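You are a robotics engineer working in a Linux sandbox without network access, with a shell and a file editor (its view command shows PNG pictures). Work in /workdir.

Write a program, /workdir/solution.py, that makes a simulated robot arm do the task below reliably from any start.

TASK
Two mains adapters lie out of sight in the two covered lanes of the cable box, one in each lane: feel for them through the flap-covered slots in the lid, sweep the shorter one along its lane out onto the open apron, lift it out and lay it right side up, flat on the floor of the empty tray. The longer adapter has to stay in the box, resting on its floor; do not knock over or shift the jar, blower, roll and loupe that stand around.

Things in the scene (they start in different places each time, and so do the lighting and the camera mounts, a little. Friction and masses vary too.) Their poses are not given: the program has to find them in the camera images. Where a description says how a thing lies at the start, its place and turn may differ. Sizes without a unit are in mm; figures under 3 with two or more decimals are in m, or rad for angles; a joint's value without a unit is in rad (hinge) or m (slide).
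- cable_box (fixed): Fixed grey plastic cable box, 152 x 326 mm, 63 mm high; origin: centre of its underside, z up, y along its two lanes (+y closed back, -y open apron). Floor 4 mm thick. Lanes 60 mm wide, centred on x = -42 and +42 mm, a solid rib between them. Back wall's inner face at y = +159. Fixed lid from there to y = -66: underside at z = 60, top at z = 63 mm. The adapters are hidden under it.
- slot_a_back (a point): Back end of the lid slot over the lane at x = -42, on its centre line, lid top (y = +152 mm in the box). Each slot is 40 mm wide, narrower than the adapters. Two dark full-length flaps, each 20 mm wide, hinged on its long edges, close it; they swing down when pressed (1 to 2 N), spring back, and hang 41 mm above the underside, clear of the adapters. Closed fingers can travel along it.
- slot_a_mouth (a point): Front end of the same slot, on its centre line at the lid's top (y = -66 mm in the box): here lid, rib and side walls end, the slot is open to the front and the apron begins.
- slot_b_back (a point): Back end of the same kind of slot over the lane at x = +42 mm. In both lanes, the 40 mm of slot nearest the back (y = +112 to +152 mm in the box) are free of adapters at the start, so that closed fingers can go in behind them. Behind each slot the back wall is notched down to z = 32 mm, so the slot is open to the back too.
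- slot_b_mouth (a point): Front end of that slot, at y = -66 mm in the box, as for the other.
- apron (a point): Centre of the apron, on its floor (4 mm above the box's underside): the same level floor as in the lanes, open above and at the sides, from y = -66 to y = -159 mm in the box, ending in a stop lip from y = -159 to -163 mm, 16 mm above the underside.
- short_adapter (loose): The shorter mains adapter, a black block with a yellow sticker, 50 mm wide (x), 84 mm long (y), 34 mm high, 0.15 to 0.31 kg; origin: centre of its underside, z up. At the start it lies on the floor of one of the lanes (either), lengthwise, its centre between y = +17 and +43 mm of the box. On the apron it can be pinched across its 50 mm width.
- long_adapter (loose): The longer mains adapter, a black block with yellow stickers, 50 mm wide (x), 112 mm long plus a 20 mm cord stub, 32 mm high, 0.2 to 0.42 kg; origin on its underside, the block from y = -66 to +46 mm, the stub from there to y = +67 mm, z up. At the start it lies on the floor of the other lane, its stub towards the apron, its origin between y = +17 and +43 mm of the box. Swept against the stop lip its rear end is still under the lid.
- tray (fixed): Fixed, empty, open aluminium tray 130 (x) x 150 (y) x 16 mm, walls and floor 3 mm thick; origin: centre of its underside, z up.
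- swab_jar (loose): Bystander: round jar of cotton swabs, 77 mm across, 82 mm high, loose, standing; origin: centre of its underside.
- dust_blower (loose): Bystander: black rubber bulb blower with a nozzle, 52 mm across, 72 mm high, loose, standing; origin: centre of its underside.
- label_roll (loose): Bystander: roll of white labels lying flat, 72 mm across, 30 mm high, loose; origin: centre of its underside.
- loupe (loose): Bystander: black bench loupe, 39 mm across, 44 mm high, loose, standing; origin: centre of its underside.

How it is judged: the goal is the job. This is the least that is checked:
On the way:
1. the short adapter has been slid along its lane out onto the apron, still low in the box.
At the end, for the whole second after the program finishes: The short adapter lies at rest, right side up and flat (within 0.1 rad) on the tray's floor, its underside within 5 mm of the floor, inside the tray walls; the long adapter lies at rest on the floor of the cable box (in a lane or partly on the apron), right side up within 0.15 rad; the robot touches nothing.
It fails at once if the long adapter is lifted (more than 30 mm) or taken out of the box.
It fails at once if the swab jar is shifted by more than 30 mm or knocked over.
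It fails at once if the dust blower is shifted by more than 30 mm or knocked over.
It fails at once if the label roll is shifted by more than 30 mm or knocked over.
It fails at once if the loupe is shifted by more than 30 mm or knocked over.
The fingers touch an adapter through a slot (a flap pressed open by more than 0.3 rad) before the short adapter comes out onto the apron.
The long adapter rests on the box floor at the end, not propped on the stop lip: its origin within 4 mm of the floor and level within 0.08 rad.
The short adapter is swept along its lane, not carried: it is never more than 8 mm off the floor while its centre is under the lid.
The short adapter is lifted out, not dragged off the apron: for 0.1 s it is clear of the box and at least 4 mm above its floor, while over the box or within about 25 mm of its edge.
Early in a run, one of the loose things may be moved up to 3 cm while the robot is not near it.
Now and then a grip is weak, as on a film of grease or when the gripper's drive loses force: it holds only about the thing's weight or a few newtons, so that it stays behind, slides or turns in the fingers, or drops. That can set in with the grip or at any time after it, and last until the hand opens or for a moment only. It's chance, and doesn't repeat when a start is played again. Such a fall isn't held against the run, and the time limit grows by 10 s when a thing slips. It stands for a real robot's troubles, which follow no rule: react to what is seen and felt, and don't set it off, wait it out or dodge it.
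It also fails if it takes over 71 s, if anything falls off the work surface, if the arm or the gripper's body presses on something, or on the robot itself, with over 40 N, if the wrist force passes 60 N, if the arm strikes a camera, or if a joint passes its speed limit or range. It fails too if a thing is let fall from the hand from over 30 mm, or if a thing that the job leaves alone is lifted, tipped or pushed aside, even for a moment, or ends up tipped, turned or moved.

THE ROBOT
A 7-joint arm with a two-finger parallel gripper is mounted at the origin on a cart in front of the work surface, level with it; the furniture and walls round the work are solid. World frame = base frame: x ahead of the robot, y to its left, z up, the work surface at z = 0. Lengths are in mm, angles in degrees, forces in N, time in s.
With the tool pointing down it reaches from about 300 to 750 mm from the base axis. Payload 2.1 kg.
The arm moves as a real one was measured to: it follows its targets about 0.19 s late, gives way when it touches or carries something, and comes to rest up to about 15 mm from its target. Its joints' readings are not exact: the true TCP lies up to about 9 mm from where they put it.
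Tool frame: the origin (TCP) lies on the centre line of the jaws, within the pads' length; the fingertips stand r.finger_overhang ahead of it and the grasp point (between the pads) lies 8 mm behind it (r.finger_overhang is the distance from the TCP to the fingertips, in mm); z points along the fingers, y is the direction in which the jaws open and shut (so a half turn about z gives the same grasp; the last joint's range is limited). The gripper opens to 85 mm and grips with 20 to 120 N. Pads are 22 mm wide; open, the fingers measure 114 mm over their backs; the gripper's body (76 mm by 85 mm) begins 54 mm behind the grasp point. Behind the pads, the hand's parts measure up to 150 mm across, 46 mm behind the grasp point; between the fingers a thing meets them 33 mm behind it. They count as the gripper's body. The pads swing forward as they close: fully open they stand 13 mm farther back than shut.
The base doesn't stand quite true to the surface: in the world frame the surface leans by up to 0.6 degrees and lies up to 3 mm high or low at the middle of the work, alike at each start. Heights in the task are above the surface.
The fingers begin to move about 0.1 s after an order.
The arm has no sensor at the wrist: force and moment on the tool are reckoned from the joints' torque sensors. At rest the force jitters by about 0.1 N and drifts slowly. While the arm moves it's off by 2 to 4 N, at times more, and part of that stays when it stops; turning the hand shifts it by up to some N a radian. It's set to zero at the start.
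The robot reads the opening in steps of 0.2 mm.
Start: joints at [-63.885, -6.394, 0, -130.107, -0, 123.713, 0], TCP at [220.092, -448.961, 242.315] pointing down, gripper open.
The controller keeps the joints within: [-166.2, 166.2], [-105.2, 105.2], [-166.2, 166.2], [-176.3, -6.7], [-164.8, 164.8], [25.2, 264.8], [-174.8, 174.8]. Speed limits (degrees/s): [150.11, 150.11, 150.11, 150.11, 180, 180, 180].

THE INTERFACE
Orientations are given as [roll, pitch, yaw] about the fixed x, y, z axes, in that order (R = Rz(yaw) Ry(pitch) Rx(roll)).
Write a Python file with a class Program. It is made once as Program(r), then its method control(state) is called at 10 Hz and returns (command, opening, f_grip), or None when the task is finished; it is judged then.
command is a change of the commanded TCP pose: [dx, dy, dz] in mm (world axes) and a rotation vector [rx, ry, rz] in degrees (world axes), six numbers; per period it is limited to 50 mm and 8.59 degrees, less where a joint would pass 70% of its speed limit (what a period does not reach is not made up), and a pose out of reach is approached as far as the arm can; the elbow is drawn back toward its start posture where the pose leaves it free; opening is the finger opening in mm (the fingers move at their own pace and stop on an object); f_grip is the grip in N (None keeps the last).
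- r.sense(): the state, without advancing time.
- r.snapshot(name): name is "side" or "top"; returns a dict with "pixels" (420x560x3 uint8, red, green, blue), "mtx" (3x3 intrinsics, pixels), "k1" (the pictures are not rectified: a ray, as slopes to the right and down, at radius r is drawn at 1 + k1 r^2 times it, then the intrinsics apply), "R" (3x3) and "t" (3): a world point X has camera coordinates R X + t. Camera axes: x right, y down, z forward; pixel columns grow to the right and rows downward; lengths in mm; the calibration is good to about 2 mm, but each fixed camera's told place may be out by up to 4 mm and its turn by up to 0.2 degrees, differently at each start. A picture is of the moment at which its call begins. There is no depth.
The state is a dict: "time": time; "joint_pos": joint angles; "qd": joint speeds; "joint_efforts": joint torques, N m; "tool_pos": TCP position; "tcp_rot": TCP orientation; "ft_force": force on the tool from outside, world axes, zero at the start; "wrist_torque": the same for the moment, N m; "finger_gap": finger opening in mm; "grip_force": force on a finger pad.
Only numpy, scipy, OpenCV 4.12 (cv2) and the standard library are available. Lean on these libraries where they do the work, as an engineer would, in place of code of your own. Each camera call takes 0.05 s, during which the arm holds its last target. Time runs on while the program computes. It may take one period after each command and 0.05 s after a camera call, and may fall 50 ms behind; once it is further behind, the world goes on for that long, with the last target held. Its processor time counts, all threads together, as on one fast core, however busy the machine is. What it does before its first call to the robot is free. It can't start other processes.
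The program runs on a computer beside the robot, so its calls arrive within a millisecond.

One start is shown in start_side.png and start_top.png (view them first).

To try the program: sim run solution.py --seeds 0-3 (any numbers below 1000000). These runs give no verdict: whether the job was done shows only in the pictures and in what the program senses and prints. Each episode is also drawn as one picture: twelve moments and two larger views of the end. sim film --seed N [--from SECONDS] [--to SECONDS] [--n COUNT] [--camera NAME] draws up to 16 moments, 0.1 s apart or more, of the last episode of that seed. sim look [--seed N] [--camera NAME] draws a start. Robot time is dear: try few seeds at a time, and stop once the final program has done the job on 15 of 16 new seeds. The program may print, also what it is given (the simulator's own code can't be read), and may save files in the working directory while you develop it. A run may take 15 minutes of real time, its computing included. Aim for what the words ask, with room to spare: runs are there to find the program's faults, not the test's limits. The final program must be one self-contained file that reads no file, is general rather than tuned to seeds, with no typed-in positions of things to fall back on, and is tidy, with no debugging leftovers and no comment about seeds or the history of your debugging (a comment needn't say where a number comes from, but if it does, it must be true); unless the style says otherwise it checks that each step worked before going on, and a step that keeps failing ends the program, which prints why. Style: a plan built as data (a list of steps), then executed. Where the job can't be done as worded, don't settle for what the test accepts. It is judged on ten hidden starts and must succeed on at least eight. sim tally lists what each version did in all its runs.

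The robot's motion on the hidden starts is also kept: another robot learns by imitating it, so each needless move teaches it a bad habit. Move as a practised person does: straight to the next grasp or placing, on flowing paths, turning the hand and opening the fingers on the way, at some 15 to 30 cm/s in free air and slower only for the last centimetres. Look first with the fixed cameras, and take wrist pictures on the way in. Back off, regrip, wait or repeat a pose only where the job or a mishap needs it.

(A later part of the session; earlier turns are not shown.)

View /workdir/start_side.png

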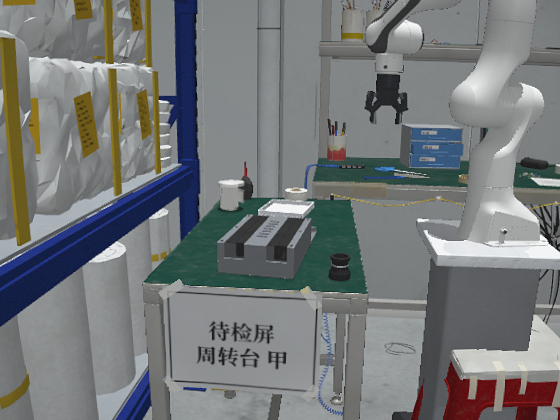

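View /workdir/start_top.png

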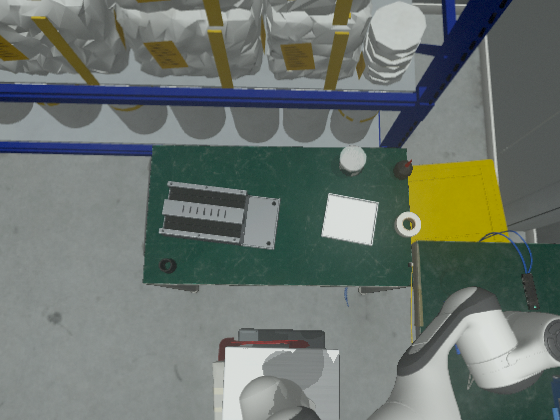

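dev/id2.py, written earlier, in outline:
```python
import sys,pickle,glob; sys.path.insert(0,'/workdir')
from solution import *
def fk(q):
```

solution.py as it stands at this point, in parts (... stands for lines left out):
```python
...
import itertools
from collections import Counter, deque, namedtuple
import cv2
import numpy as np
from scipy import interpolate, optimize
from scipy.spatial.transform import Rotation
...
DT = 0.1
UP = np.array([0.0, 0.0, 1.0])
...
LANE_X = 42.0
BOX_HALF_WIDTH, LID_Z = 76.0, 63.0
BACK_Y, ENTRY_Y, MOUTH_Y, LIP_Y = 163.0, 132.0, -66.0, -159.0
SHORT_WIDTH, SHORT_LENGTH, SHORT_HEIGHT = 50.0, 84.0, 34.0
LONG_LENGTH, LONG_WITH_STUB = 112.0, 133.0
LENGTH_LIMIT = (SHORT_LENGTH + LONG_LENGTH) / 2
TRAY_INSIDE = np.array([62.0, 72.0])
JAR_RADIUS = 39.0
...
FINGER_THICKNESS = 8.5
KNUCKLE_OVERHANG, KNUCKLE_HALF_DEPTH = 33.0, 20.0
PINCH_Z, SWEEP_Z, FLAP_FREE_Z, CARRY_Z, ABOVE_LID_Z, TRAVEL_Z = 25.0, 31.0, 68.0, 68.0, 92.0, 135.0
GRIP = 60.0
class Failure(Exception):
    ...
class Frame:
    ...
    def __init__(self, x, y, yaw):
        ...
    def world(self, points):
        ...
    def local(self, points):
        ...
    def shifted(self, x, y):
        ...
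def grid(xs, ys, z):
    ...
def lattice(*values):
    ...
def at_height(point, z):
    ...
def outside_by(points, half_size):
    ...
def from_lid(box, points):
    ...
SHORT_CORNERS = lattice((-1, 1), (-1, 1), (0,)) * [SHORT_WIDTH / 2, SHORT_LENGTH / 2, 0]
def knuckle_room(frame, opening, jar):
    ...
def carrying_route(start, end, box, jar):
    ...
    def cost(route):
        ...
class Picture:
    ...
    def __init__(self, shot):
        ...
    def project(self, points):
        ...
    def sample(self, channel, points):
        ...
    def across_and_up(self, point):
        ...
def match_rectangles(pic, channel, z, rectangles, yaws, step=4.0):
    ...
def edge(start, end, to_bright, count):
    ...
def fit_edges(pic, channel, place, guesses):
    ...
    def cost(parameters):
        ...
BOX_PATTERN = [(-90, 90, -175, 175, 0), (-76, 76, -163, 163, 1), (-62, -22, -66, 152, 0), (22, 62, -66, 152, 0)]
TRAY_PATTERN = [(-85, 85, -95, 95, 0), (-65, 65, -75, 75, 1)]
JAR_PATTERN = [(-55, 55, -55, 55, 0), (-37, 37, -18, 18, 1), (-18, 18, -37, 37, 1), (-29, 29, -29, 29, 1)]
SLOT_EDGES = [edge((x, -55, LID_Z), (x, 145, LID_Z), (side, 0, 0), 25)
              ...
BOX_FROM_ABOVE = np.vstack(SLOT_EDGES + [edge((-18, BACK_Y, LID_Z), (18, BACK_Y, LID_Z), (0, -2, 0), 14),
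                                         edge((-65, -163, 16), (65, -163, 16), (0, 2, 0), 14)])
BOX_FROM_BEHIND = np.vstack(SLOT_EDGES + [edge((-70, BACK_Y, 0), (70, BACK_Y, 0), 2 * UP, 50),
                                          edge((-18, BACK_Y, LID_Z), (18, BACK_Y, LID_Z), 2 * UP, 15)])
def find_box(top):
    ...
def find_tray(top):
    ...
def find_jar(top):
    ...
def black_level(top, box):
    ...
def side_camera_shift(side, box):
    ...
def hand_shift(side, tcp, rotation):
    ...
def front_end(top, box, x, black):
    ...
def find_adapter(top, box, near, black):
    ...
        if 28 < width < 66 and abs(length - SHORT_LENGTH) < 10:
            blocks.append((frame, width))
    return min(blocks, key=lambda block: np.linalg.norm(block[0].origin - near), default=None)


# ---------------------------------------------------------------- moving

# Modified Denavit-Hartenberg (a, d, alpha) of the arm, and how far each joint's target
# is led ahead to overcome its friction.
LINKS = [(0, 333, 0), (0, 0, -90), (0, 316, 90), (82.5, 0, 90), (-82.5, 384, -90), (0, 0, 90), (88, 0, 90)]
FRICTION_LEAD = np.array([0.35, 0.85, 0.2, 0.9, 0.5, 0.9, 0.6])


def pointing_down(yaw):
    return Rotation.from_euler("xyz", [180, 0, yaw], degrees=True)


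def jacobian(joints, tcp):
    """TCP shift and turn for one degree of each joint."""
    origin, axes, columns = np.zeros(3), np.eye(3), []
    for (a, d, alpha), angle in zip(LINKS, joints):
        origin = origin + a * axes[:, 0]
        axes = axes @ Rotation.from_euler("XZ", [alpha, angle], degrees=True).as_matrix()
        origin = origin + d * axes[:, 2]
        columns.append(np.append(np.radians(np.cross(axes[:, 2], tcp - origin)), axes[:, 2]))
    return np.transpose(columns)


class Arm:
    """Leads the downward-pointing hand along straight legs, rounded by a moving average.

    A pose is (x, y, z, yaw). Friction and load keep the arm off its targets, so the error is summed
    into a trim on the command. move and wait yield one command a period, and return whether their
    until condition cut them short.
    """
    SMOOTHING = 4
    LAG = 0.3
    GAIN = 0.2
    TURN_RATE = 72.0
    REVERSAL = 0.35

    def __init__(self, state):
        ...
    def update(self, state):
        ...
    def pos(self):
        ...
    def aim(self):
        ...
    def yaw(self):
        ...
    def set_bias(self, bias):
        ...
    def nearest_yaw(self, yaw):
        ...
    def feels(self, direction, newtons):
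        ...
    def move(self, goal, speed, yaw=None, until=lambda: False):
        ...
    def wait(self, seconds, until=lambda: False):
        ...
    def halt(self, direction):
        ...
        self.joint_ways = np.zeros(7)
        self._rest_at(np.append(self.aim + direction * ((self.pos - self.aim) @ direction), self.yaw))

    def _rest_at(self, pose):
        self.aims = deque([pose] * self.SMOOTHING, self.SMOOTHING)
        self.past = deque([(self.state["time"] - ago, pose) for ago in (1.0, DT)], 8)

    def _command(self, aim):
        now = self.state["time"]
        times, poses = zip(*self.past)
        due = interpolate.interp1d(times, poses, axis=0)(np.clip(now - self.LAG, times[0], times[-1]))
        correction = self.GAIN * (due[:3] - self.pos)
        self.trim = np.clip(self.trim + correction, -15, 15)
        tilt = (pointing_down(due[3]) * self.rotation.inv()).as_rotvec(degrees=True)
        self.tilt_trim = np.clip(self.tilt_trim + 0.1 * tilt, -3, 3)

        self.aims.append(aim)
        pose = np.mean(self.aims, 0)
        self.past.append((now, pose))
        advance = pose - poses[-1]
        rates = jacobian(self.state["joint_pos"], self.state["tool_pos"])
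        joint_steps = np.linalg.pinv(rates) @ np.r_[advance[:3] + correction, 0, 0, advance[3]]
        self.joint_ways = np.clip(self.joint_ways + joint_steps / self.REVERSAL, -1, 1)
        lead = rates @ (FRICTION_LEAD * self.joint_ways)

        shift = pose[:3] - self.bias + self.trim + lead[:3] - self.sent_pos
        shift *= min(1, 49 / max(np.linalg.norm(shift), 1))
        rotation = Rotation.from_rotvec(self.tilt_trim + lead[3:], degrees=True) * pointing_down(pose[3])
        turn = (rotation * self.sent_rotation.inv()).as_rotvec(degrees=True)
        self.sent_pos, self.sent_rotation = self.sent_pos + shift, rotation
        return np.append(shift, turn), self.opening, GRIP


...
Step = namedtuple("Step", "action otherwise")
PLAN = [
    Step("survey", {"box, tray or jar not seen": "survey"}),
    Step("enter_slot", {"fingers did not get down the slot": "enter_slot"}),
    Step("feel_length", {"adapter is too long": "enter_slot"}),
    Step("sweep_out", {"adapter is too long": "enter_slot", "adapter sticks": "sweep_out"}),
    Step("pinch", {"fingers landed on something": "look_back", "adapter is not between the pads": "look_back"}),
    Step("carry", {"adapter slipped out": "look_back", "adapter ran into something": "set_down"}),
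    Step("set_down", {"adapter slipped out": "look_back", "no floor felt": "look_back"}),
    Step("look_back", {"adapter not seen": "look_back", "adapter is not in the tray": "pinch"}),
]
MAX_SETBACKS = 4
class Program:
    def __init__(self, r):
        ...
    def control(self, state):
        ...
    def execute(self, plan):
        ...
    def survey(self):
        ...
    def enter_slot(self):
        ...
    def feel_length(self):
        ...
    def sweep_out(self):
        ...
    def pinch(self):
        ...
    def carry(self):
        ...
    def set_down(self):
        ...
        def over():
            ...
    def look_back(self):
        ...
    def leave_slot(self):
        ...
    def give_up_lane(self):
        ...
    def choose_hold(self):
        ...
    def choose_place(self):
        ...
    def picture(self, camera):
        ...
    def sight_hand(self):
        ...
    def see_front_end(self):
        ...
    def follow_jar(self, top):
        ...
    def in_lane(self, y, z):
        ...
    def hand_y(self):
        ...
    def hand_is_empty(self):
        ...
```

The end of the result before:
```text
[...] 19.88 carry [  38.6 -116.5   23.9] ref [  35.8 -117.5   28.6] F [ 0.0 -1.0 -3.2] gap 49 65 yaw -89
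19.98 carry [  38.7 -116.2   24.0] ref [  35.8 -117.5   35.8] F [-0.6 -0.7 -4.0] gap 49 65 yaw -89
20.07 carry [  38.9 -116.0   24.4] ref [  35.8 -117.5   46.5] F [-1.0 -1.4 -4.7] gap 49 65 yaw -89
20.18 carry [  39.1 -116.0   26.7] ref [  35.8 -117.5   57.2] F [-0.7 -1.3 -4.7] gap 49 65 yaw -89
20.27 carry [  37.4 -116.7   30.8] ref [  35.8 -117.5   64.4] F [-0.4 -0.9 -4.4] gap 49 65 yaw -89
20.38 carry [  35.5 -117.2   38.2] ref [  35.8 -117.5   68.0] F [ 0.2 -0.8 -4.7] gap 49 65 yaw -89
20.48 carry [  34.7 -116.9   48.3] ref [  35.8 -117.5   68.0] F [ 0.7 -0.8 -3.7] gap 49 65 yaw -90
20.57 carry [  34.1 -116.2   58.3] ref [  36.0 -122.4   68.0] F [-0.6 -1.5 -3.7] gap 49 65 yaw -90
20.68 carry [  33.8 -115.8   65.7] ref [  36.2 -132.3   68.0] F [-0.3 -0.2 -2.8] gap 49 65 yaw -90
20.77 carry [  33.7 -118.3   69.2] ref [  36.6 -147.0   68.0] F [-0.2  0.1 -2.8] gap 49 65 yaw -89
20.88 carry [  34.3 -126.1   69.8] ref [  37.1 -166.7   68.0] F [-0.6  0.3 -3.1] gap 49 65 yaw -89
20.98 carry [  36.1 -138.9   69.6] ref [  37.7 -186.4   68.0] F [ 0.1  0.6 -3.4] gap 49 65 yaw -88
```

```bash
cd /workdir; cp dev/log_496_73.pkl dev/keepA.pkl; cp dev/log_559_195.pkl dev/keepB.pkl; cat > dev/id4.py <<'E'
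import sys; sys.path.insert(0,'dev')
from id2 import *
from scipy.optimize import least_squares
logs=[pickle.load(open(f'dev/keep{f}.pkl','rb'))[1] for f in 'AB']
q0=np.array([-63.885,-6.394,0,-130.107,0,123.713,0])
def qtargets(log,g):
    qt=q0.copy(); p,R,_=fk(qt); out=[]
    for n,st,pos,ref,trim,d in log:
        out.append(qt.copy())
        if d is None: break
        p=p+d[0][:3]; R=Rotation.from_rotvec(d[0][3:],degrees=True)*R
        J=fk(qt)[2]; N=np.eye(7)-np.linalg.pinv(J)@J; n=N[:,2]/N[2,2]
        # redundancy taken from the measurement
        for _ in range(3):
            x,y,J=fk(qt); qt=qt+np.linalg.pinv(J)@np.r_[p-x,(R*y.inv()).as_rotvec(degrees=True)]
    return np.array(out)
def targets2(log):
    p,R,_=fk(q0); out=[]
    for k,(n,st,pos,ref,trim,d) in enumerate(log):
        q=log[min(k+2,len(log)-1)][1]['joint_pos'].copy()
        for _ in range(4):
            a,b,J=fk(q); q+=np.linalg.pinv(J)@np.r_[p-a,(R*b.inv()).as_rotvec(degrees=True)]
        J=fk(st['joint_pos'])[2]
        out.append(np.r_[st['time'],q,st['joint_pos'],J[:3].T@st['ft_force']/1000*57.3,np.linalg.norm(st['ft_force']),st['joint_efforts']])
        if d is not None: p=p+d[0][:3]; R=Rotation.from_rotvec(d[0][3:],degrees=True)*R
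    return np.array(out)
def sim(T,j,p):
    band,c,tau,tau2,comp=p; q=T[0,8+j]; f=q; out=[]
    for k in range(1,len(T)):
        dt=T[k,0]-T[k-1,0]; n=5
        for i in range(n):
            tt=(i+.5)/n*dt-(dt-.1); qt=T[k-1,1+j]+(T[k,1+j]-T[k-1,1+j])*min(1,max(0,tt/.1))
            f+=(qt-f)*(1-np.exp(-dt/n/tau2)); e=f-q-c+comp*T[k,15+j]; q+=(e-min(band,max(-band,e)))*(1-np.exp(-dt/n/tau))
        out.append(q-T[k,8+j])
    return np.array(out)
Ts=[targets2(l) for l in logs]
im=np.full((7*200,1900,3),255,'u1')
for j in range(7):
  for k,T in enumerate(Ts):
    r=least_squares(lambda p:sim(T,j,p),[.5,0,.12,.08,.3],bounds=([0,-2,.01,.01,0],[2,2,1,1,5]),loss='soft_l1',f_scale=.2)
    print(j+1,r.x,np.median(abs(r.fun)).round(2),r.fun.std().round(2))
    x=T[1:,0]*36+k*900;y0=100+200*j
    for g in(-1,0,1): cv2.line(im,(0,y0+g*50),(1900,y0+g*50),(200,200,200) if g else (0,0,0))
    cv2.polylines(im,[np.c_[x,y0-r.fun*50].astype('i4')],0,(0,0,255)); cv2.polylines(im,[np.c_[x,y0-np.clip(np.diff(T[:,8+j]),-2,2)*40].astype('i4')],0,(255,0,0))
cv2.imwrite('dev/m.png',im)
E
python3 dev/id4.py
```

View /workdir/dev/m.png

```text
1 [0.37 0.48 0.09 0.09 0.25] 0.2 0.33
1 [ 0.03 -0.11  0.11  0.1   0.23] 0.24 0.37
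2 [ 1.05 -0.71  0.1   0.14  0.16] 0.3 0.44
2 [ 1.   -0.75  0.12  0.13  0.09] 0.36 0.52
3 [ 0.08 -0.01  0.09  0.1   0.  ] 0.29 0.37
3 [0.   0.18 0.11 0.07 0.07] 0.22 0.41
4 [ 1.12 -0.15  0.12  0.12  0.  ] 0.26 0.41
4 [ 1.35 -0.32  0.12  0.13  0.19] 0.29 0.52
5 [0.78 0.15 0.05 0.16 0.84] 0.17 0.27
5 [0.4  0.11 0.18 0.05 0.72] 0.14 0.26
6 [ 1.02 -0.22  0.11  0.12  0.12] 0.29 0.38
6 [ 1.14 -0.39  0.1   0.14  0.13] 0.27 0.42
7 [ 1.09 -0.06  0.1   0.1   0.3 ] 0.35 0.49
7 [ 0.88 -0.17  0.09  0.11  0.3 ] 0.28 0.5
```

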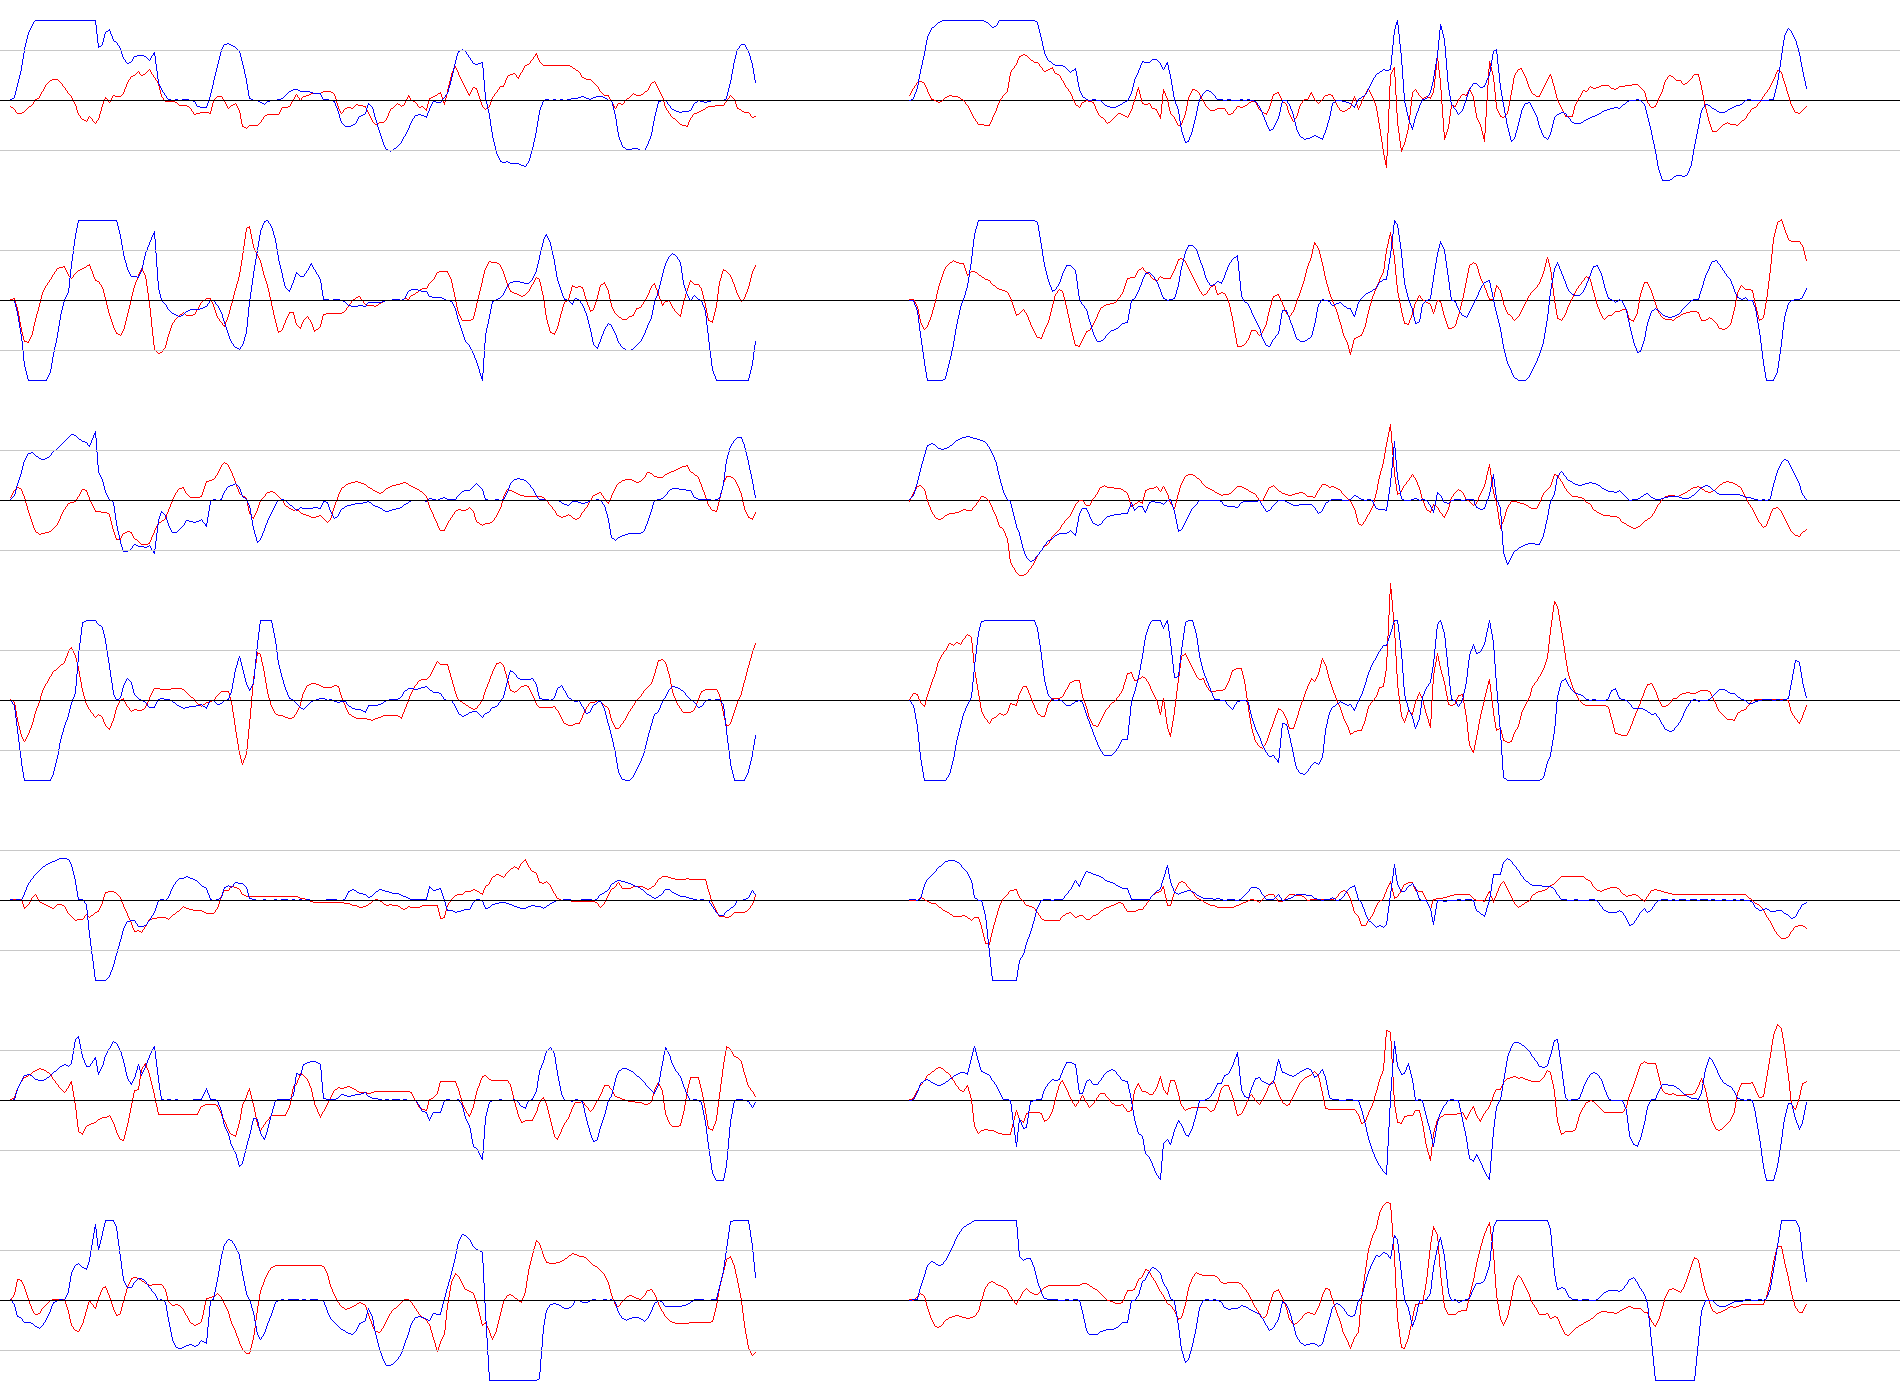

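```bash
cd /workdir; cat > dev/id5.py <<'E'
import sys; sys.path.insert(0,'dev')
from id2 import *
from scipy.optimize import least_squares
logs=[pickle.load(open(f'dev/keep{f}.pkl','rb'))[1] for f in 'AB']
q0=np.array([-63.885,-6.394,0,-130.107,0,123.713,0])
def Jsi(q,back):
    p,R,J=fk(q); J=J.copy(); J[:3]*=57.2958/1000; r=-R.as_matrix()[:,2]*back; J[:3]+=np.cross(J[3:].T,r).T; return J
def rows(log):
    p,R,_=fk(q0); C=[];out=[]
    for n,st,pos,ref,trim,d in log:
        C.append((p,R))
        if d is not None: p=p+d[0][:3]; R=Rotation.from_rotvec(d[0][3:],degrees=True)*R
    for k in range(3,len(log)-1):
        st=log[k][1]
        if np.linalg.norm(st['ft_force'])>10 or any(log[i+1][1]['time']-log[i][1]['time']>.12 for i in (k-2,k-1,k)): continue
        q=st['joint_pos']; a,b,J=fk(q); E=[]
        for p,R in (C[k],C[k-1],C[k-2]): E.append(np.radians(np.linalg.pinv(J)@np.r_[p-a,(R*b.inv()).as_rotvec(degrees=True)]))
        out.append((E,Jsi(q,.162),Jsi(q,0),np.radians(st['qd']),np.radians(log[k+1][1]['qd']-log[k-1][1]['qd'])/.2,st['ft_force'],np.linalg.svd(J)[2][-1]))
    return out
D=sum((rows(l) for l in logs),[])
E,Jf,Jt,qd,qdd,F,N=[np.array([d[i] for d in D]) for i in range(7)]
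Kq=np.array([40,30,50,25,35,25,10.]);Dq=np.array([4,6,5,5,3,2,1.])
def tau(p):
    kx,kr,dx,dr,w=p[:5]; e=E[:,0]*(1-w)+E[:,1]*w
    Kx=np.array([kx]*3+[kr]*3);Dx=np.array([dx]*3+[dr]*3)
    return np.einsum('nij,ni->nj',Jf,Kx*np.einsum('nij,nj->ni',Jf,e)-Dx*np.einsum('nij,nj->ni',Jf,qd))+Kq*e-Dq*qd
def res(p,show=False):
    t=tau(p); out=[]
    for j in (1,3,5):
        m=abs(qd[:,j])>np.radians(.7); A=np.c_[np.sign(qd[:,j]),np.ones(len(qd)),qd[:,j],qdd[:,[1,3,5]],-np.einsum('ni,ni->n',Jt[:,:3,j],F)][m]
        x=np.linalg.lstsq(A,t[m,j],rcond=None)[0]; r=A@x-t[m,j]; out.append(r/abs(x[0]))
        if show: print(j+1,x,r.std().round(2))
    return np.concatenate(out)
for p in ([0,0,0,0,.3],[750,15,37,2,.3],[400,15,37,2,.3]): print(p); res(p,1)
r=least_squares(res,[400,15,37,2,.3],x_scale=[100,5,10,1,.1]); print(r.x); res(r.x,1)
t=tau(r.x); im=np.full((800,1600,3),255,'u1')
for j in range(7):
    o=np.array([200+400*(j%4),200+400*(j//4)]); cv2.line(im,o-[190,0],o+[190,0],0);cv2.line(im,o-[0,190],o+[0,190],0)
    for v,y in zip(np.degrees(qd[:,j]),t[:,j]): cv2.circle(im,(o+[np.clip(v*8,-190,190),-np.clip(y*50,-190,190)]).astype(int),2,(255,0,0),-1)
cv2.imwrite('dev/m.png',im)
E
python3 dev/id5.py
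```

View /workdir/dev/m.png

```text
[0, 0, 0, 0, 0.3]
2 [ 0.64 -0.41 -0.26  0.68 -0.06 -0.12  0.06] 0.24
4 [ 0.48 -0.17  0.3   0.17  0.38  0.06  0.02] 0.28
6 [ 0.64 -0.11  1.37  0.17 -0.21  0.19  0.01] 0.19
[750, 15, 37, 2, 0.3]
2 [ 2.26 -1.77  2.97  3.71 -1.72  0.27  1.66] 2.06
4 [ 0.72  0.9   9.66 -2.01  2.58 -0.21  0.88] 1.8
6 [ 0.46  0.16 -0.58 -0.51  0.6   0.22  0.54] 0.68
[400, 15, 37, 2, 0.3]
2 [ 1.4  -1.26  0.84  2.45 -1.03 -0.11  0.86] 0.82
4 [ 0.65  0.47  3.37 -1.2   1.68  0.08  0.47] 0.79
6 [ 0.7   0.05  0.71 -0.28  0.28  0.27  0.35] 0.26
[42.49  2.74 -3.02  0.43  0.88]
2 [ 0.71 -0.47 -1.31  0.48 -0.11 -0.01  0.17] 0.18
4 [ 0.47 -0.06 -0.21 -0.03  0.26  0.16  0.08] 0.2
6 [ 0.62 -0.1   0.07  0.08 -0.08  0.08  0.06] 0.14
```

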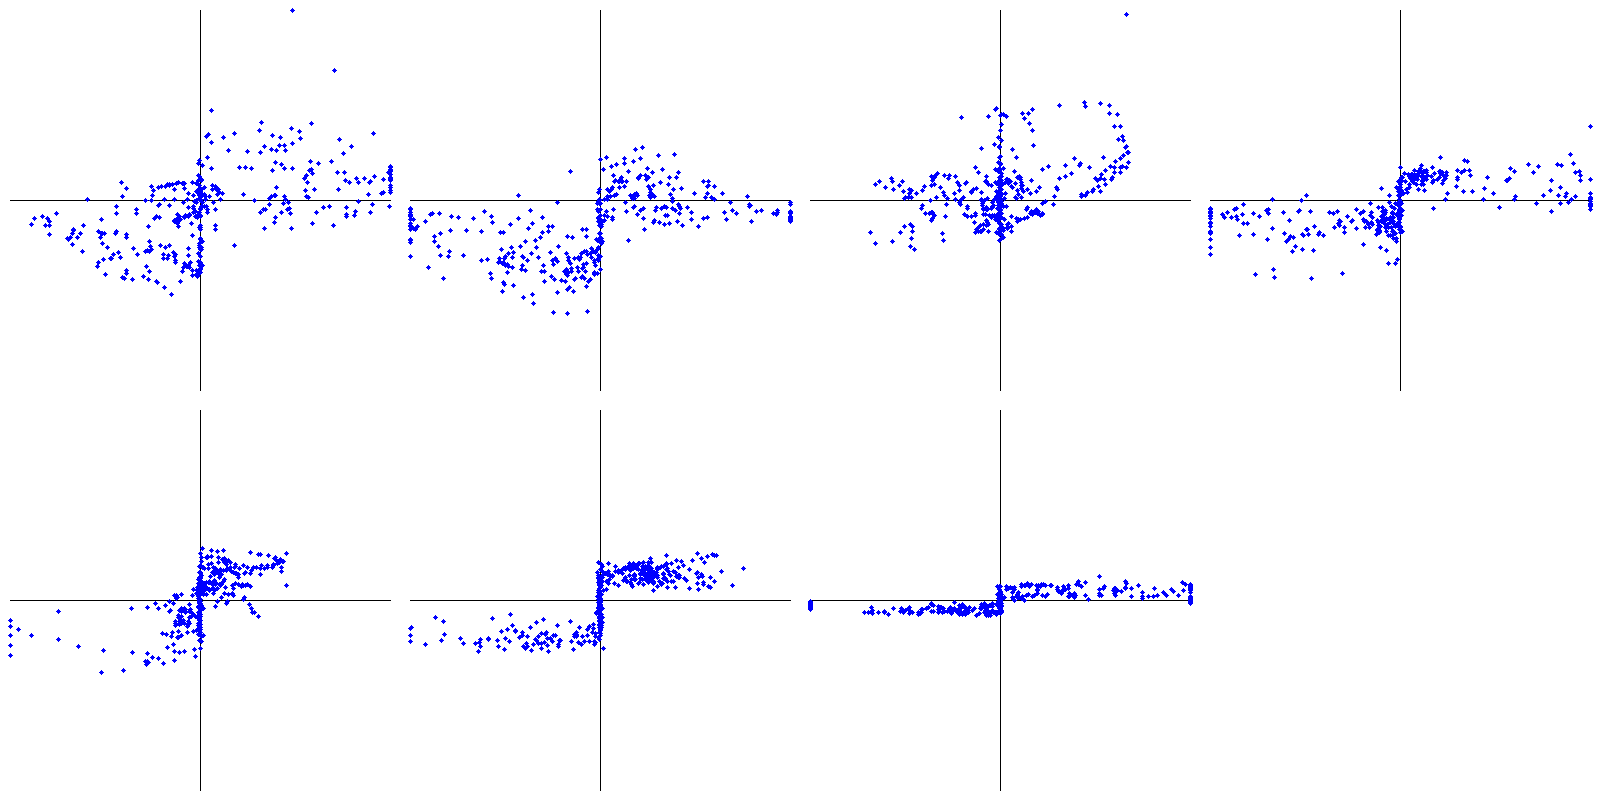

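```bash
cd /workdir; cat > dev/plant.py <<'E'
import sys; sys.path.insert(0,'dev')
from id2 import *
q0=np.array([-63.885,-6.394,0,-130.107,0,123.713,0])
Kq=np.array([40,30,50,25,35,25,10.]);Dq=np.array([4,6,5,5,3,2,1.])
MASS=[(2.9,[0,0,-.05]),(2.9,[0,-.05,.03]),(2.2,[.04,.02,-.03]),(2.6,[-.04,.06,0]),(2.3,[0,.04,-.1]),(1.8,[.06,0,0]),(1.8,[0,0,.13])]
def model(q):
    R=np.eye(3);p=np.zeros(3);c=[];M=np.eye(7)*.1
    for j,((a,d,al),t) in enumerate(zip(DH,q)):
        p=p+R[:,0]*a/1e3; R=R@Rotation.from_euler('XZ',[al,t],degrees=True).as_matrix(); p=p+R[:,2]*d/1e3; c.append((R[:,2],p))
        g=p+R@MASS[j][1]; Jv=np.zeros((3,7)); Jv[:,:j+1]=np.array([np.cross(z,g-o) for z,o in c]).T; M+=MASS[j][0]*Jv.T@Jv
    return M,*[np.array([np.r_[np.cross(z,p+R[:,2]*L-o),z] for z,o in c]).T for L in (.107,.2694)]
def step(q,v,qa,qb,dt,mod,F,P):
    M,Jf,Jt=mod; kx,kr,dx,ms,delay=P[:5]; f=P[5:12]; c=P[12:19]
    K=Jf.T@np.diag([kx]*3+[kr]*3)@Jf+np.diag(Kq); D=Jf.T@np.diag([dx]*3+[2]*3)@Jf+np.diag(Dq)
    n=6;h=dt/n; ext=Jt[:3].T@F+c
    for i in range(n):
        qt=qa+(qb-qa)*min(1,max(0,((i+1)*h-(dt-.1))/delay))
        A=ms*M/h+D+h*K; b=ms*M@v/h+K@(qt-q)+ext; w=v
        for _ in range(6): w=np.linalg.solve(A+np.diag(f/np.sqrt(w*w+(.002 if _ else .02)**2)),b)
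        v=w; q=q+h*v
    return q,v
if __name__=='__main__':
    data=[]
    for fn in 'AB':
        log=pickle.load(open(f'dev/keep{fn}.pkl','rb'))[1]; p,R,_=fk(q0); rows=[]
        for k,(n,st,pos,ref,trim,d) in enumerate(log):
            q=log[min(k+2,len(log)-1)][1]['joint_pos'].copy()
            for _ in range(4):
                a,b,J=fk(q); q+=np.linalg.pinv(J)@np.r_[p-a,(R*b.inv()).as_rotvec(degrees=True)]
            rows.append((st['time'],np.radians(q),np.radians(st['joint_pos']),model(st['joint_pos']),st['ft_force']))
            if d is not None: p=p+d[0][:3]; R=Rotation.from_rotvec(d[0][3:],degrees=True)*R
        data.append(rows)
    from scipy.ndimage import median_filter
    def res(P):
        out=[]
        for rows in data:
            q=rows[0][2];v=np.zeros(7); Fs=np.array([r[4] for r in rows]); Fs=Fs-median_filter(Fs,(81,1),mode='nearest')
            for a,b,F in zip(rows,rows[1:],Fs[1:]):
                q,v=step(q,v,a[1],b[1],b[0]-a[0],b[3],F*P[19],P); out.append(b[3][2]@(q-b[2])*[1e3,1e3,1e3,200,200,100])
        return np.array(out)
    P0=np.r_[450,15,37,1,.1,[1,1.3,.8,.9,.5,.65,.2],[0,1.,0,-.4,0,0,0],.7]; sc=np.r_[200,8,20,.5,.05,[.5]*14,.3]
    print(res(P0).std(0))
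    r=optimize.least_squares(lambda x:np.r_[res(P0+x*sc).ravel(),x*3],np.zeros(20),loss='soft_l1',f_scale=1.5,max_nfev=14,diff_step=None)
    P=P0+r.x*sc; print(P,np.median(abs(res(P)),0),res(P).std(0)); np.save('dev/P.npy',P)
E
time OMP_NUM_THREADS=1 python3 dev/plant.py
```

```text
[ 4.27 10.51  5.09  1.06  1.26  2.42]
[301.95  12.85  31.23   0.86   0.71   1.02   1.11   0.77   0.77   0.87   0.84   0.4   -0.12   1.18   0.09  -0.45  -0.1    0.03   0.03   0.69] [1.06 1.45 1.17 0.48 0.6  0.19] [1.83 2.66 1.6  0.74 0.91 0.33]

real	0m36.449s
user	0m36.012s
sys	0m0.083s
```

```bash
cd /workdir; python3 - <<'E'
s=open('solution.py').read()
def rep(a,b):
    global s
    assert s.count(a)==1,a
    s=s.replace(a,b)
a=s.index("# Modified Denavit"); b=s.index("def pointing_down")
s=s[:a]+'''# The arm: modified Denavit-Hartenberg (a, d, alpha), and its springs and joint friction as fitted
# to recorded motion (N, m, rad).
LINKS = [(0, 0.333, 0), (0, 0, -90), (0, 0.316, 90), (0.0825, 0, 90), (-0.0825, 0.384, -90), (0, 0, 90), (0.088, 0, 90)]
FLANGE, TCP = 0.107, 0.269
FLANGE_SPRINGS = np.diag([300, 300, 300, 13, 13, 13])
JOINT_SPRINGS = np.diag([40, 30, 50, 25, 35, 25, 10])
FRICTION = 0.85 * np.array([1.0, 1.1, 0.8, 0.8, 0.85, 0.85, 0.4])
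SI = np.array([1e-3] * 3 + [np.pi / 180] * 3)


'''+s[b:]
a=s.index("def jacobian"); b=s.index("class Arm:")
s=s[:a]+'''def jacobians(joints):
    """Jacobians of the flange and of the TCP."""
    origin, axes, hinges = np.zeros(3), np.eye(3), []
    for (a, d, alpha), angle in zip(LINKS, joints):
        origin = origin + a * axes[:, 0]
        axes = axes @ Rotation.from_euler("XZ", [alpha, angle], degrees=True).as_matrix()
        origin = origin + d * axes[:, 2]
        hinges.append((origin, axes[:, 2]))
    origins, spins = np.transpose(hinges, (1, 0, 2))
    return [np.hstack([np.cross(spins, origin + ahead * axes[:, 2] - origins), spins]).T for ahead in (FLANGE, TCP)]


'''+s[b:]
a=s.index("        advance = pose - poses[-1]"); b=s.index("        shift = pose[:3] - self.bias")
s=s[:a]+'''        advance = pose - poses[-1]
        lead = self._friction_lead(np.r_[advance[:3] + self.K * correction, 0, 0, advance[3]])

'''+s[b:]
rep('''    def _command(self, aim):''','''    def _friction_lead(self, advance):
        """How far the target must lead for the springs to balance the friction of the joints that move."""
        flange, tcp = jacobians(self.state["joint_pos"])
        joint_steps = np.degrees(np.linalg.pinv(tcp) @ (advance * SI))
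        self.joint_ways = np.clip(self.joint_ways + joint_steps / self.REVERSAL, -1, 1)
        stiffness = flange.T @ FLANGE_SPRINGS @ flange + JOINT_SPRINGS
        return tcp @ np.linalg.solve(stiffness, FRICTION * self.joint_ways) / SI

    def _command(self, aim):''')
rep("    REVERSAL = 0.35\n","    REVERSAL = 0.35\n    K = 0\n")
rep("correction = self.GAIN * (due[:3] - self.pos)","correction = self.GAIN * np.clip(due[:3] - self.pos, -self.CAP, self.CAP)")
rep("    K = 0\n","    K = 0\n    CAP = 4\n")
open('solution.py','w').write(s)
E
cat > dev/off.py <<'E'
import sys; sys.path.insert(0,'dev')
from plant import *
import solution as S
from multiprocessing import Pool
P=np.load('dev/P.npy'); F0=S.FRICTION/.85
def run(B,k,trace=False):
    PP=P.copy(); PP[5:12]*=k
    qt=q0.copy(); q=np.radians(qt); v=np.zeros(7); p,R,_=fk(qt); t=0
    def state():
        a,b,_=fk(np.degrees(q)); return dict(time=t,joint_pos=np.degrees(q),tool_pos=a,tcp_rot=b.as_euler('xyz',degrees=True),finger_gap=0,ft_force=np.zeros(3))
    a=S.Arm(state()); W=B.world; Z=32; ph=['']
    def g():
        yield from a.move(W([-42,87,135]),280,B.yaw)
        for x,ys in ((-42,[(60,70)]),(42,[(70,70),(-48,130),(-66,45)])):
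            yield from a.move(W([x,132,100]),170); yield from a.move(W([x,132,84]),80); yield from a.wait(1.2,lambda:abs(B.local(a.pos)[0]-x)<4)
            ph[0]='dip'; yield from a.move(W([x,132,Z]),70); yield from a.wait(1,lambda:a.pos[2]<Z+9); ph[0]='slide'
            for y,s in ys: yield from a.move(W([x,y,Z]),s); 
            yield from a.wait(.4); ph[0]='out'
            yield from a.move(W([x,y+10,Z]),100); yield from a.move(W([x,y+82,68]),140); yield from a.move(W([x,y+100,92]),140); yield from a.wait(1,lambda:a.pos[2]>68); ph[0]=''
        yield from a.move(W([42,-117,92]),200,a.yaw+90); yield from a.move(W([42,-117,53]),130); yield from a.wait(.8,lambda:abs(B.local(a.pos)[0]-42)<3)
        yield from a.move(W([42,-117,25]),70); ph[0]='pinch'; yield from a.wait(.7)
    E={};D=[];F=np.zeros(3)
    for d,_,_ in g():
        p=p+d[:3];R=Rotation.from_rotvec(d[3:],degrees=True)*R; old=qt.copy(); D.append(d[:3])
        J=fk(qt)[2]; N=np.eye(7)-np.linalg.pinv(J)@J; qt=qt+.06*N[:,2]/N[2,2]*(-qt[2])
        for _ in range(3):
            x,y,J=fk(qt); qt=qt+np.linalg.pinv(J)@np.r_[p-x,(R*y.inv()).as_rotvec(degrees=True)]
        z=a.pos[2]; F=np.zeros(3)
        if ph[0]=='dip' and z<76: F=UP*(4.5 if z>56 else 1.5)
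        if ph[0]=='slide': F=B.axes[:,1]*2.5
        if ph[0]=='out' and z<60: F=-B.axes[:,1]*1.5-UP
        q,v=step(q,v,np.radians(old),np.radians(qt),.1,model(np.degrees(q)),F,PP); t+=.1; a.update(state())
        L=B.local(a.pos); E.setdefault(ph[0],[]).append([abs(L[0])-42,L[1],L[2]])
        if trace: print(ph[0],L)
    E={k:np.array(v) for k,v in E.items()}; sl=E['slide']; dip=E['dip'][E['dip'][:,2]<80]
    return abs(dip[:,0]).max(),abs(sl[:,0]).max(),Z-sl[:,2].min(),sl[sl[:,1]<120,2].max()-Z,abs(E['pinch'][:,0]).max(),25-E['pinch'][:,2].min(),np.linalg.norm(np.diff(D,axis=0),axis=1).mean(),t
def ev(a):
    ff,rev,K,gain,cap,lag=a
    S.FRICTION=F0*ff;S.Arm.REVERSAL=rev;S.Arm.K=K;S.Arm.GAIN=gain;S.Arm.LAG=lag;S.Arm.CAP=cap
    r=np.array([run(B,k) for B,k in((Frame(496,73,13),1),(Frame(560,195,-12),1.15),(Frame(610,60,-10),.85),(Frame(450,180,0),1),(Frame(610,200,12),1))])
    return a,r.mean(0),r.max(0)[:6]
if __name__=='__main__':
    for r in Pool(4).map(ev,[(0,.3,0,.25,99,.3),(0,.3,0,.25,3,.3)]+list(itertools.product((.7,.95),(.2,.5),(0,1),(.15,.25),(3,99),(.3,)))): print(*r)
E
time OMP_NUM_THREADS=1 python3 dev/off.py
```

```text
(0, 0.3, 0, 0.25, 99, 0.3) [ 5.68  8.02 12.    2.7   1.36  0.77  1.98 15.78] [ 6.62  8.61 13.63  4.8   1.83  1.06]
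(0, 0.3, 0, 0.25, 3, 0.3) [ 5.63  7.03  7.19  0.54  6.43 -0.03  1.8  15.84] [6.42 8.55 9.11 0.91 8.89 1.23]
(0.7, 0.2, 0, 0.15, 3, 0.3) [ 4.39  4.58  2.84  0.47  5.07  0.09  2.11 15.66] [5.39 5.28 4.14 1.32 7.1  0.59]
(0.7, 0.2, 0, 0.15, 99, 0.3) [ 4.75  4.89  6.43  0.57  5.47 -0.04  2.18 15.22] [5.62 5.54 7.47 1.83 7.07 0.36]
(0.7, 0.2, 0, 0.25, 3, 0.3) [ 5.45  4.11  3.77  0.92  5.06  0.21  2.17 15.2 ] [6.28 5.26 4.3  1.74 7.11 0.51]
(0.7, 0.2, 0, 0.25, 99, 0.3) [ 4.71  4.97  9.66  1.78  4.74  0.18  2.27 15.08] [ 5.9   6.44 11.68  2.18  6.58  0.46]
(0.7, 0.2, 1, 0.15, 3, 0.3) [ 5.85  2.98  3.18  0.55  4.42 -0.41  2.14 15.38] [7.41 3.56 4.43 1.69 6.22 0.04]
(0.7, 0.2, 1, 0.15, 99, 0.3) [ 6.82  2.61  6.59  0.54  4.21 -0.43  2.19 15.12] [7.74 2.97 7.6  1.68 5.94 0.05]
(0.7, 0.2, 1, 0.25, 3, 0.3) [ 7.1   2.57  4.24  0.87  3.5   0.03  2.22 15.16] [7.94 2.83 4.41 1.57 5.57 0.39]
(0.7, 0.2, 1, 0.25, 99, 0.3) [ 6.22  3.68 10.24  1.69  3.31  0.11  2.34 15.08] [ 6.84  4.51 11.56  1.87  5.07  0.38]
(0.7, 0.5, 0, 0.15, 3, 0.3) [ 5.36  4.    3.25  0.85  4.91  0.09  1.97 15.48] [6.62 4.82 4.18 3.21 7.27 0.5 ]
(0.7, 0.5, 0, 0.15, 99, 0.3) [ 5.86  3.96  6.9   0.88  5.13  0.08  2.03 15.2 ] [6.79 5.35 7.96 3.36 7.   0.38]
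(0.7, 0.5, 0, 0.25, 3, 0.3) [ 6.47  3.47  4.66  1.37  5.    0.38  2.03 15.18] [7.32 4.52 5.3  3.29 6.9  0.75]
(0.7, 0.5, 0, 0.25, 99, 0.3) [ 5.99  3.89 10.53  2.72  4.61  0.33  2.16 15.06] [ 6.48  7.91 12.67  3.6   6.37  0.59]
(0.7, 0.5, 1, 0.15, 3, 0.3) [ 6.11  3.27  3.53  0.77  4.81 -0.13  2.02 15.38] [7.62 3.99 4.23 2.73 6.71 0.11]
(0.7, 0.5, 1, 0.15, 99, 0.3) [ 6.89  2.88  7.11  0.76  4.54 -0.27  2.05 15.12] [7.62 3.63 8.13 2.81 6.3  0.05]
(0.7, 0.5, 1, 0.25, 3, 0.3) [ 7.37  2.99  4.63  1.13  4.04  0.01  2.07 15.16] [8.11 3.77 4.74 2.28 6.05 0.19]
(0.7, 0.5, 1, 0.25, 99, 0.3) [ 6.71  3.63 10.59  2.07  3.81  0.01  2.19 15.06] [ 7.18  4.5  12.2   2.42  5.58  0.25]
(0.95, 0.2, 0, 0.15, 3, 0.3) [ 4.85  3.95  2.8   0.53  4.66  0.22  2.32 15.44] [6.16 4.86 3.58 1.39 6.33 0.51]
(0.95, 0.2, 0, 0.15, 99, 0.3) [ 4.88  4.23  6.47  0.5   4.66  0.2   2.38 15.24] [5.83 5.44 7.35 1.32 6.52 0.51]
(0.95, 0.2, 0, 0.25, 3, 0.3) [ 5.96  3.77  3.51  0.81  4.61 -0.04  2.39 15.14] [6.99 5.13 4.23 1.41 6.63 0.35]
(0.95, 0.2, 0, 0.25, 99, 0.3) [ 5.11  4.43  9.44  1.75  4.5  -0.2   2.48 15.04] [ 5.58  5.99 11.45  2.52  6.3   0.11]
(0.95, 0.2, 1, 0.15, 3, 0.3) [ 6.63  2.84  3.17  0.58  3.71 -0.36  2.41 15.32] [8.3  3.32 3.75 1.24 5.44 0.03]
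(0.95, 0.2, 1, 0.15, 99, 0.3) [ 7.27  3.17  6.5   0.49  3.56 -0.37  2.44 15.14] [8.77 4.32 7.61 1.28 5.17 0.07]
(0.95, 0.2, 1, 0.25, 3, 0.3) [ 7.15  3.44  4.28  0.83  2.79 -0.36  2.47 15.06] [ 8.35  4.49  4.97  1.1   4.79 -0.06]
(0.95, 0.2, 1, 0.25, 99, 0.3) [ 6.37  4.52  9.82  1.96  2.75 -0.39  2.59 15.08] [ 6.95  5.97 11.43  2.46  4.3  -0.07]
(0.95, 0.5, 0, 0.15, 3, 0.3) [ 6.12  3.3   3.33  1.11  4.33  0.42  2.1  15.34] [7.67 4.65 4.51 3.25 6.61 0.7 ]
(0.95, 0.5, 0, 0.15, 99, 0.3) [ 6.29  3.38  7.28  1.04  4.42  0.39  2.17 15.18] [7.62 5.04 8.22 3.35 6.43 0.72]
(0.95, 0.5, 0, 0.25, 3, 0.3) [ 6.88  3.31  4.62  1.6   4.44  0.12  2.18 15.12] [8.19 4.43 5.97 2.83 6.27 0.51]
(0.95, 0.5, 0, 0.25, 99, 0.3) [ 6.22  4.51 11.1   3.78  4.43  0.07  2.31 14.96] [ 6.72  8.28 13.03  4.77  6.07  0.38]
(0.95, 0.5, 1, 0.15, 3, 0.3) [ 6.96  3.03  3.65  1.05  4.16  0.08  2.15 15.26] [8.69 3.53 4.5  2.4  5.93 0.39]
(0.95, 0.5, 1, 0.15, 99, 0.3) [ 7.46  3.3   7.43  0.83  4.03 -0.01  2.2  15.06] [8.75 3.82 8.24 2.42 5.76 0.34]
(0.95, 0.5, 1, 0.25, 3, 0.3) [ 7.9   3.7   4.75  1.42  3.7  -0.47  2.24 15.02] [ 9.06  3.94  5.19  2.2   5.41 -0.23]
(0.95, 0.5, 1, 0.25, 99, 0.3) [ 7.13  5.05 10.14  2.91  3.64 -0.52  2.38 15.02] [ 7.67  6.59 11.85  4.24  4.89 -0.29]

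real	0m23.981s
user	1m27.737s
sys	0m0.116s
```

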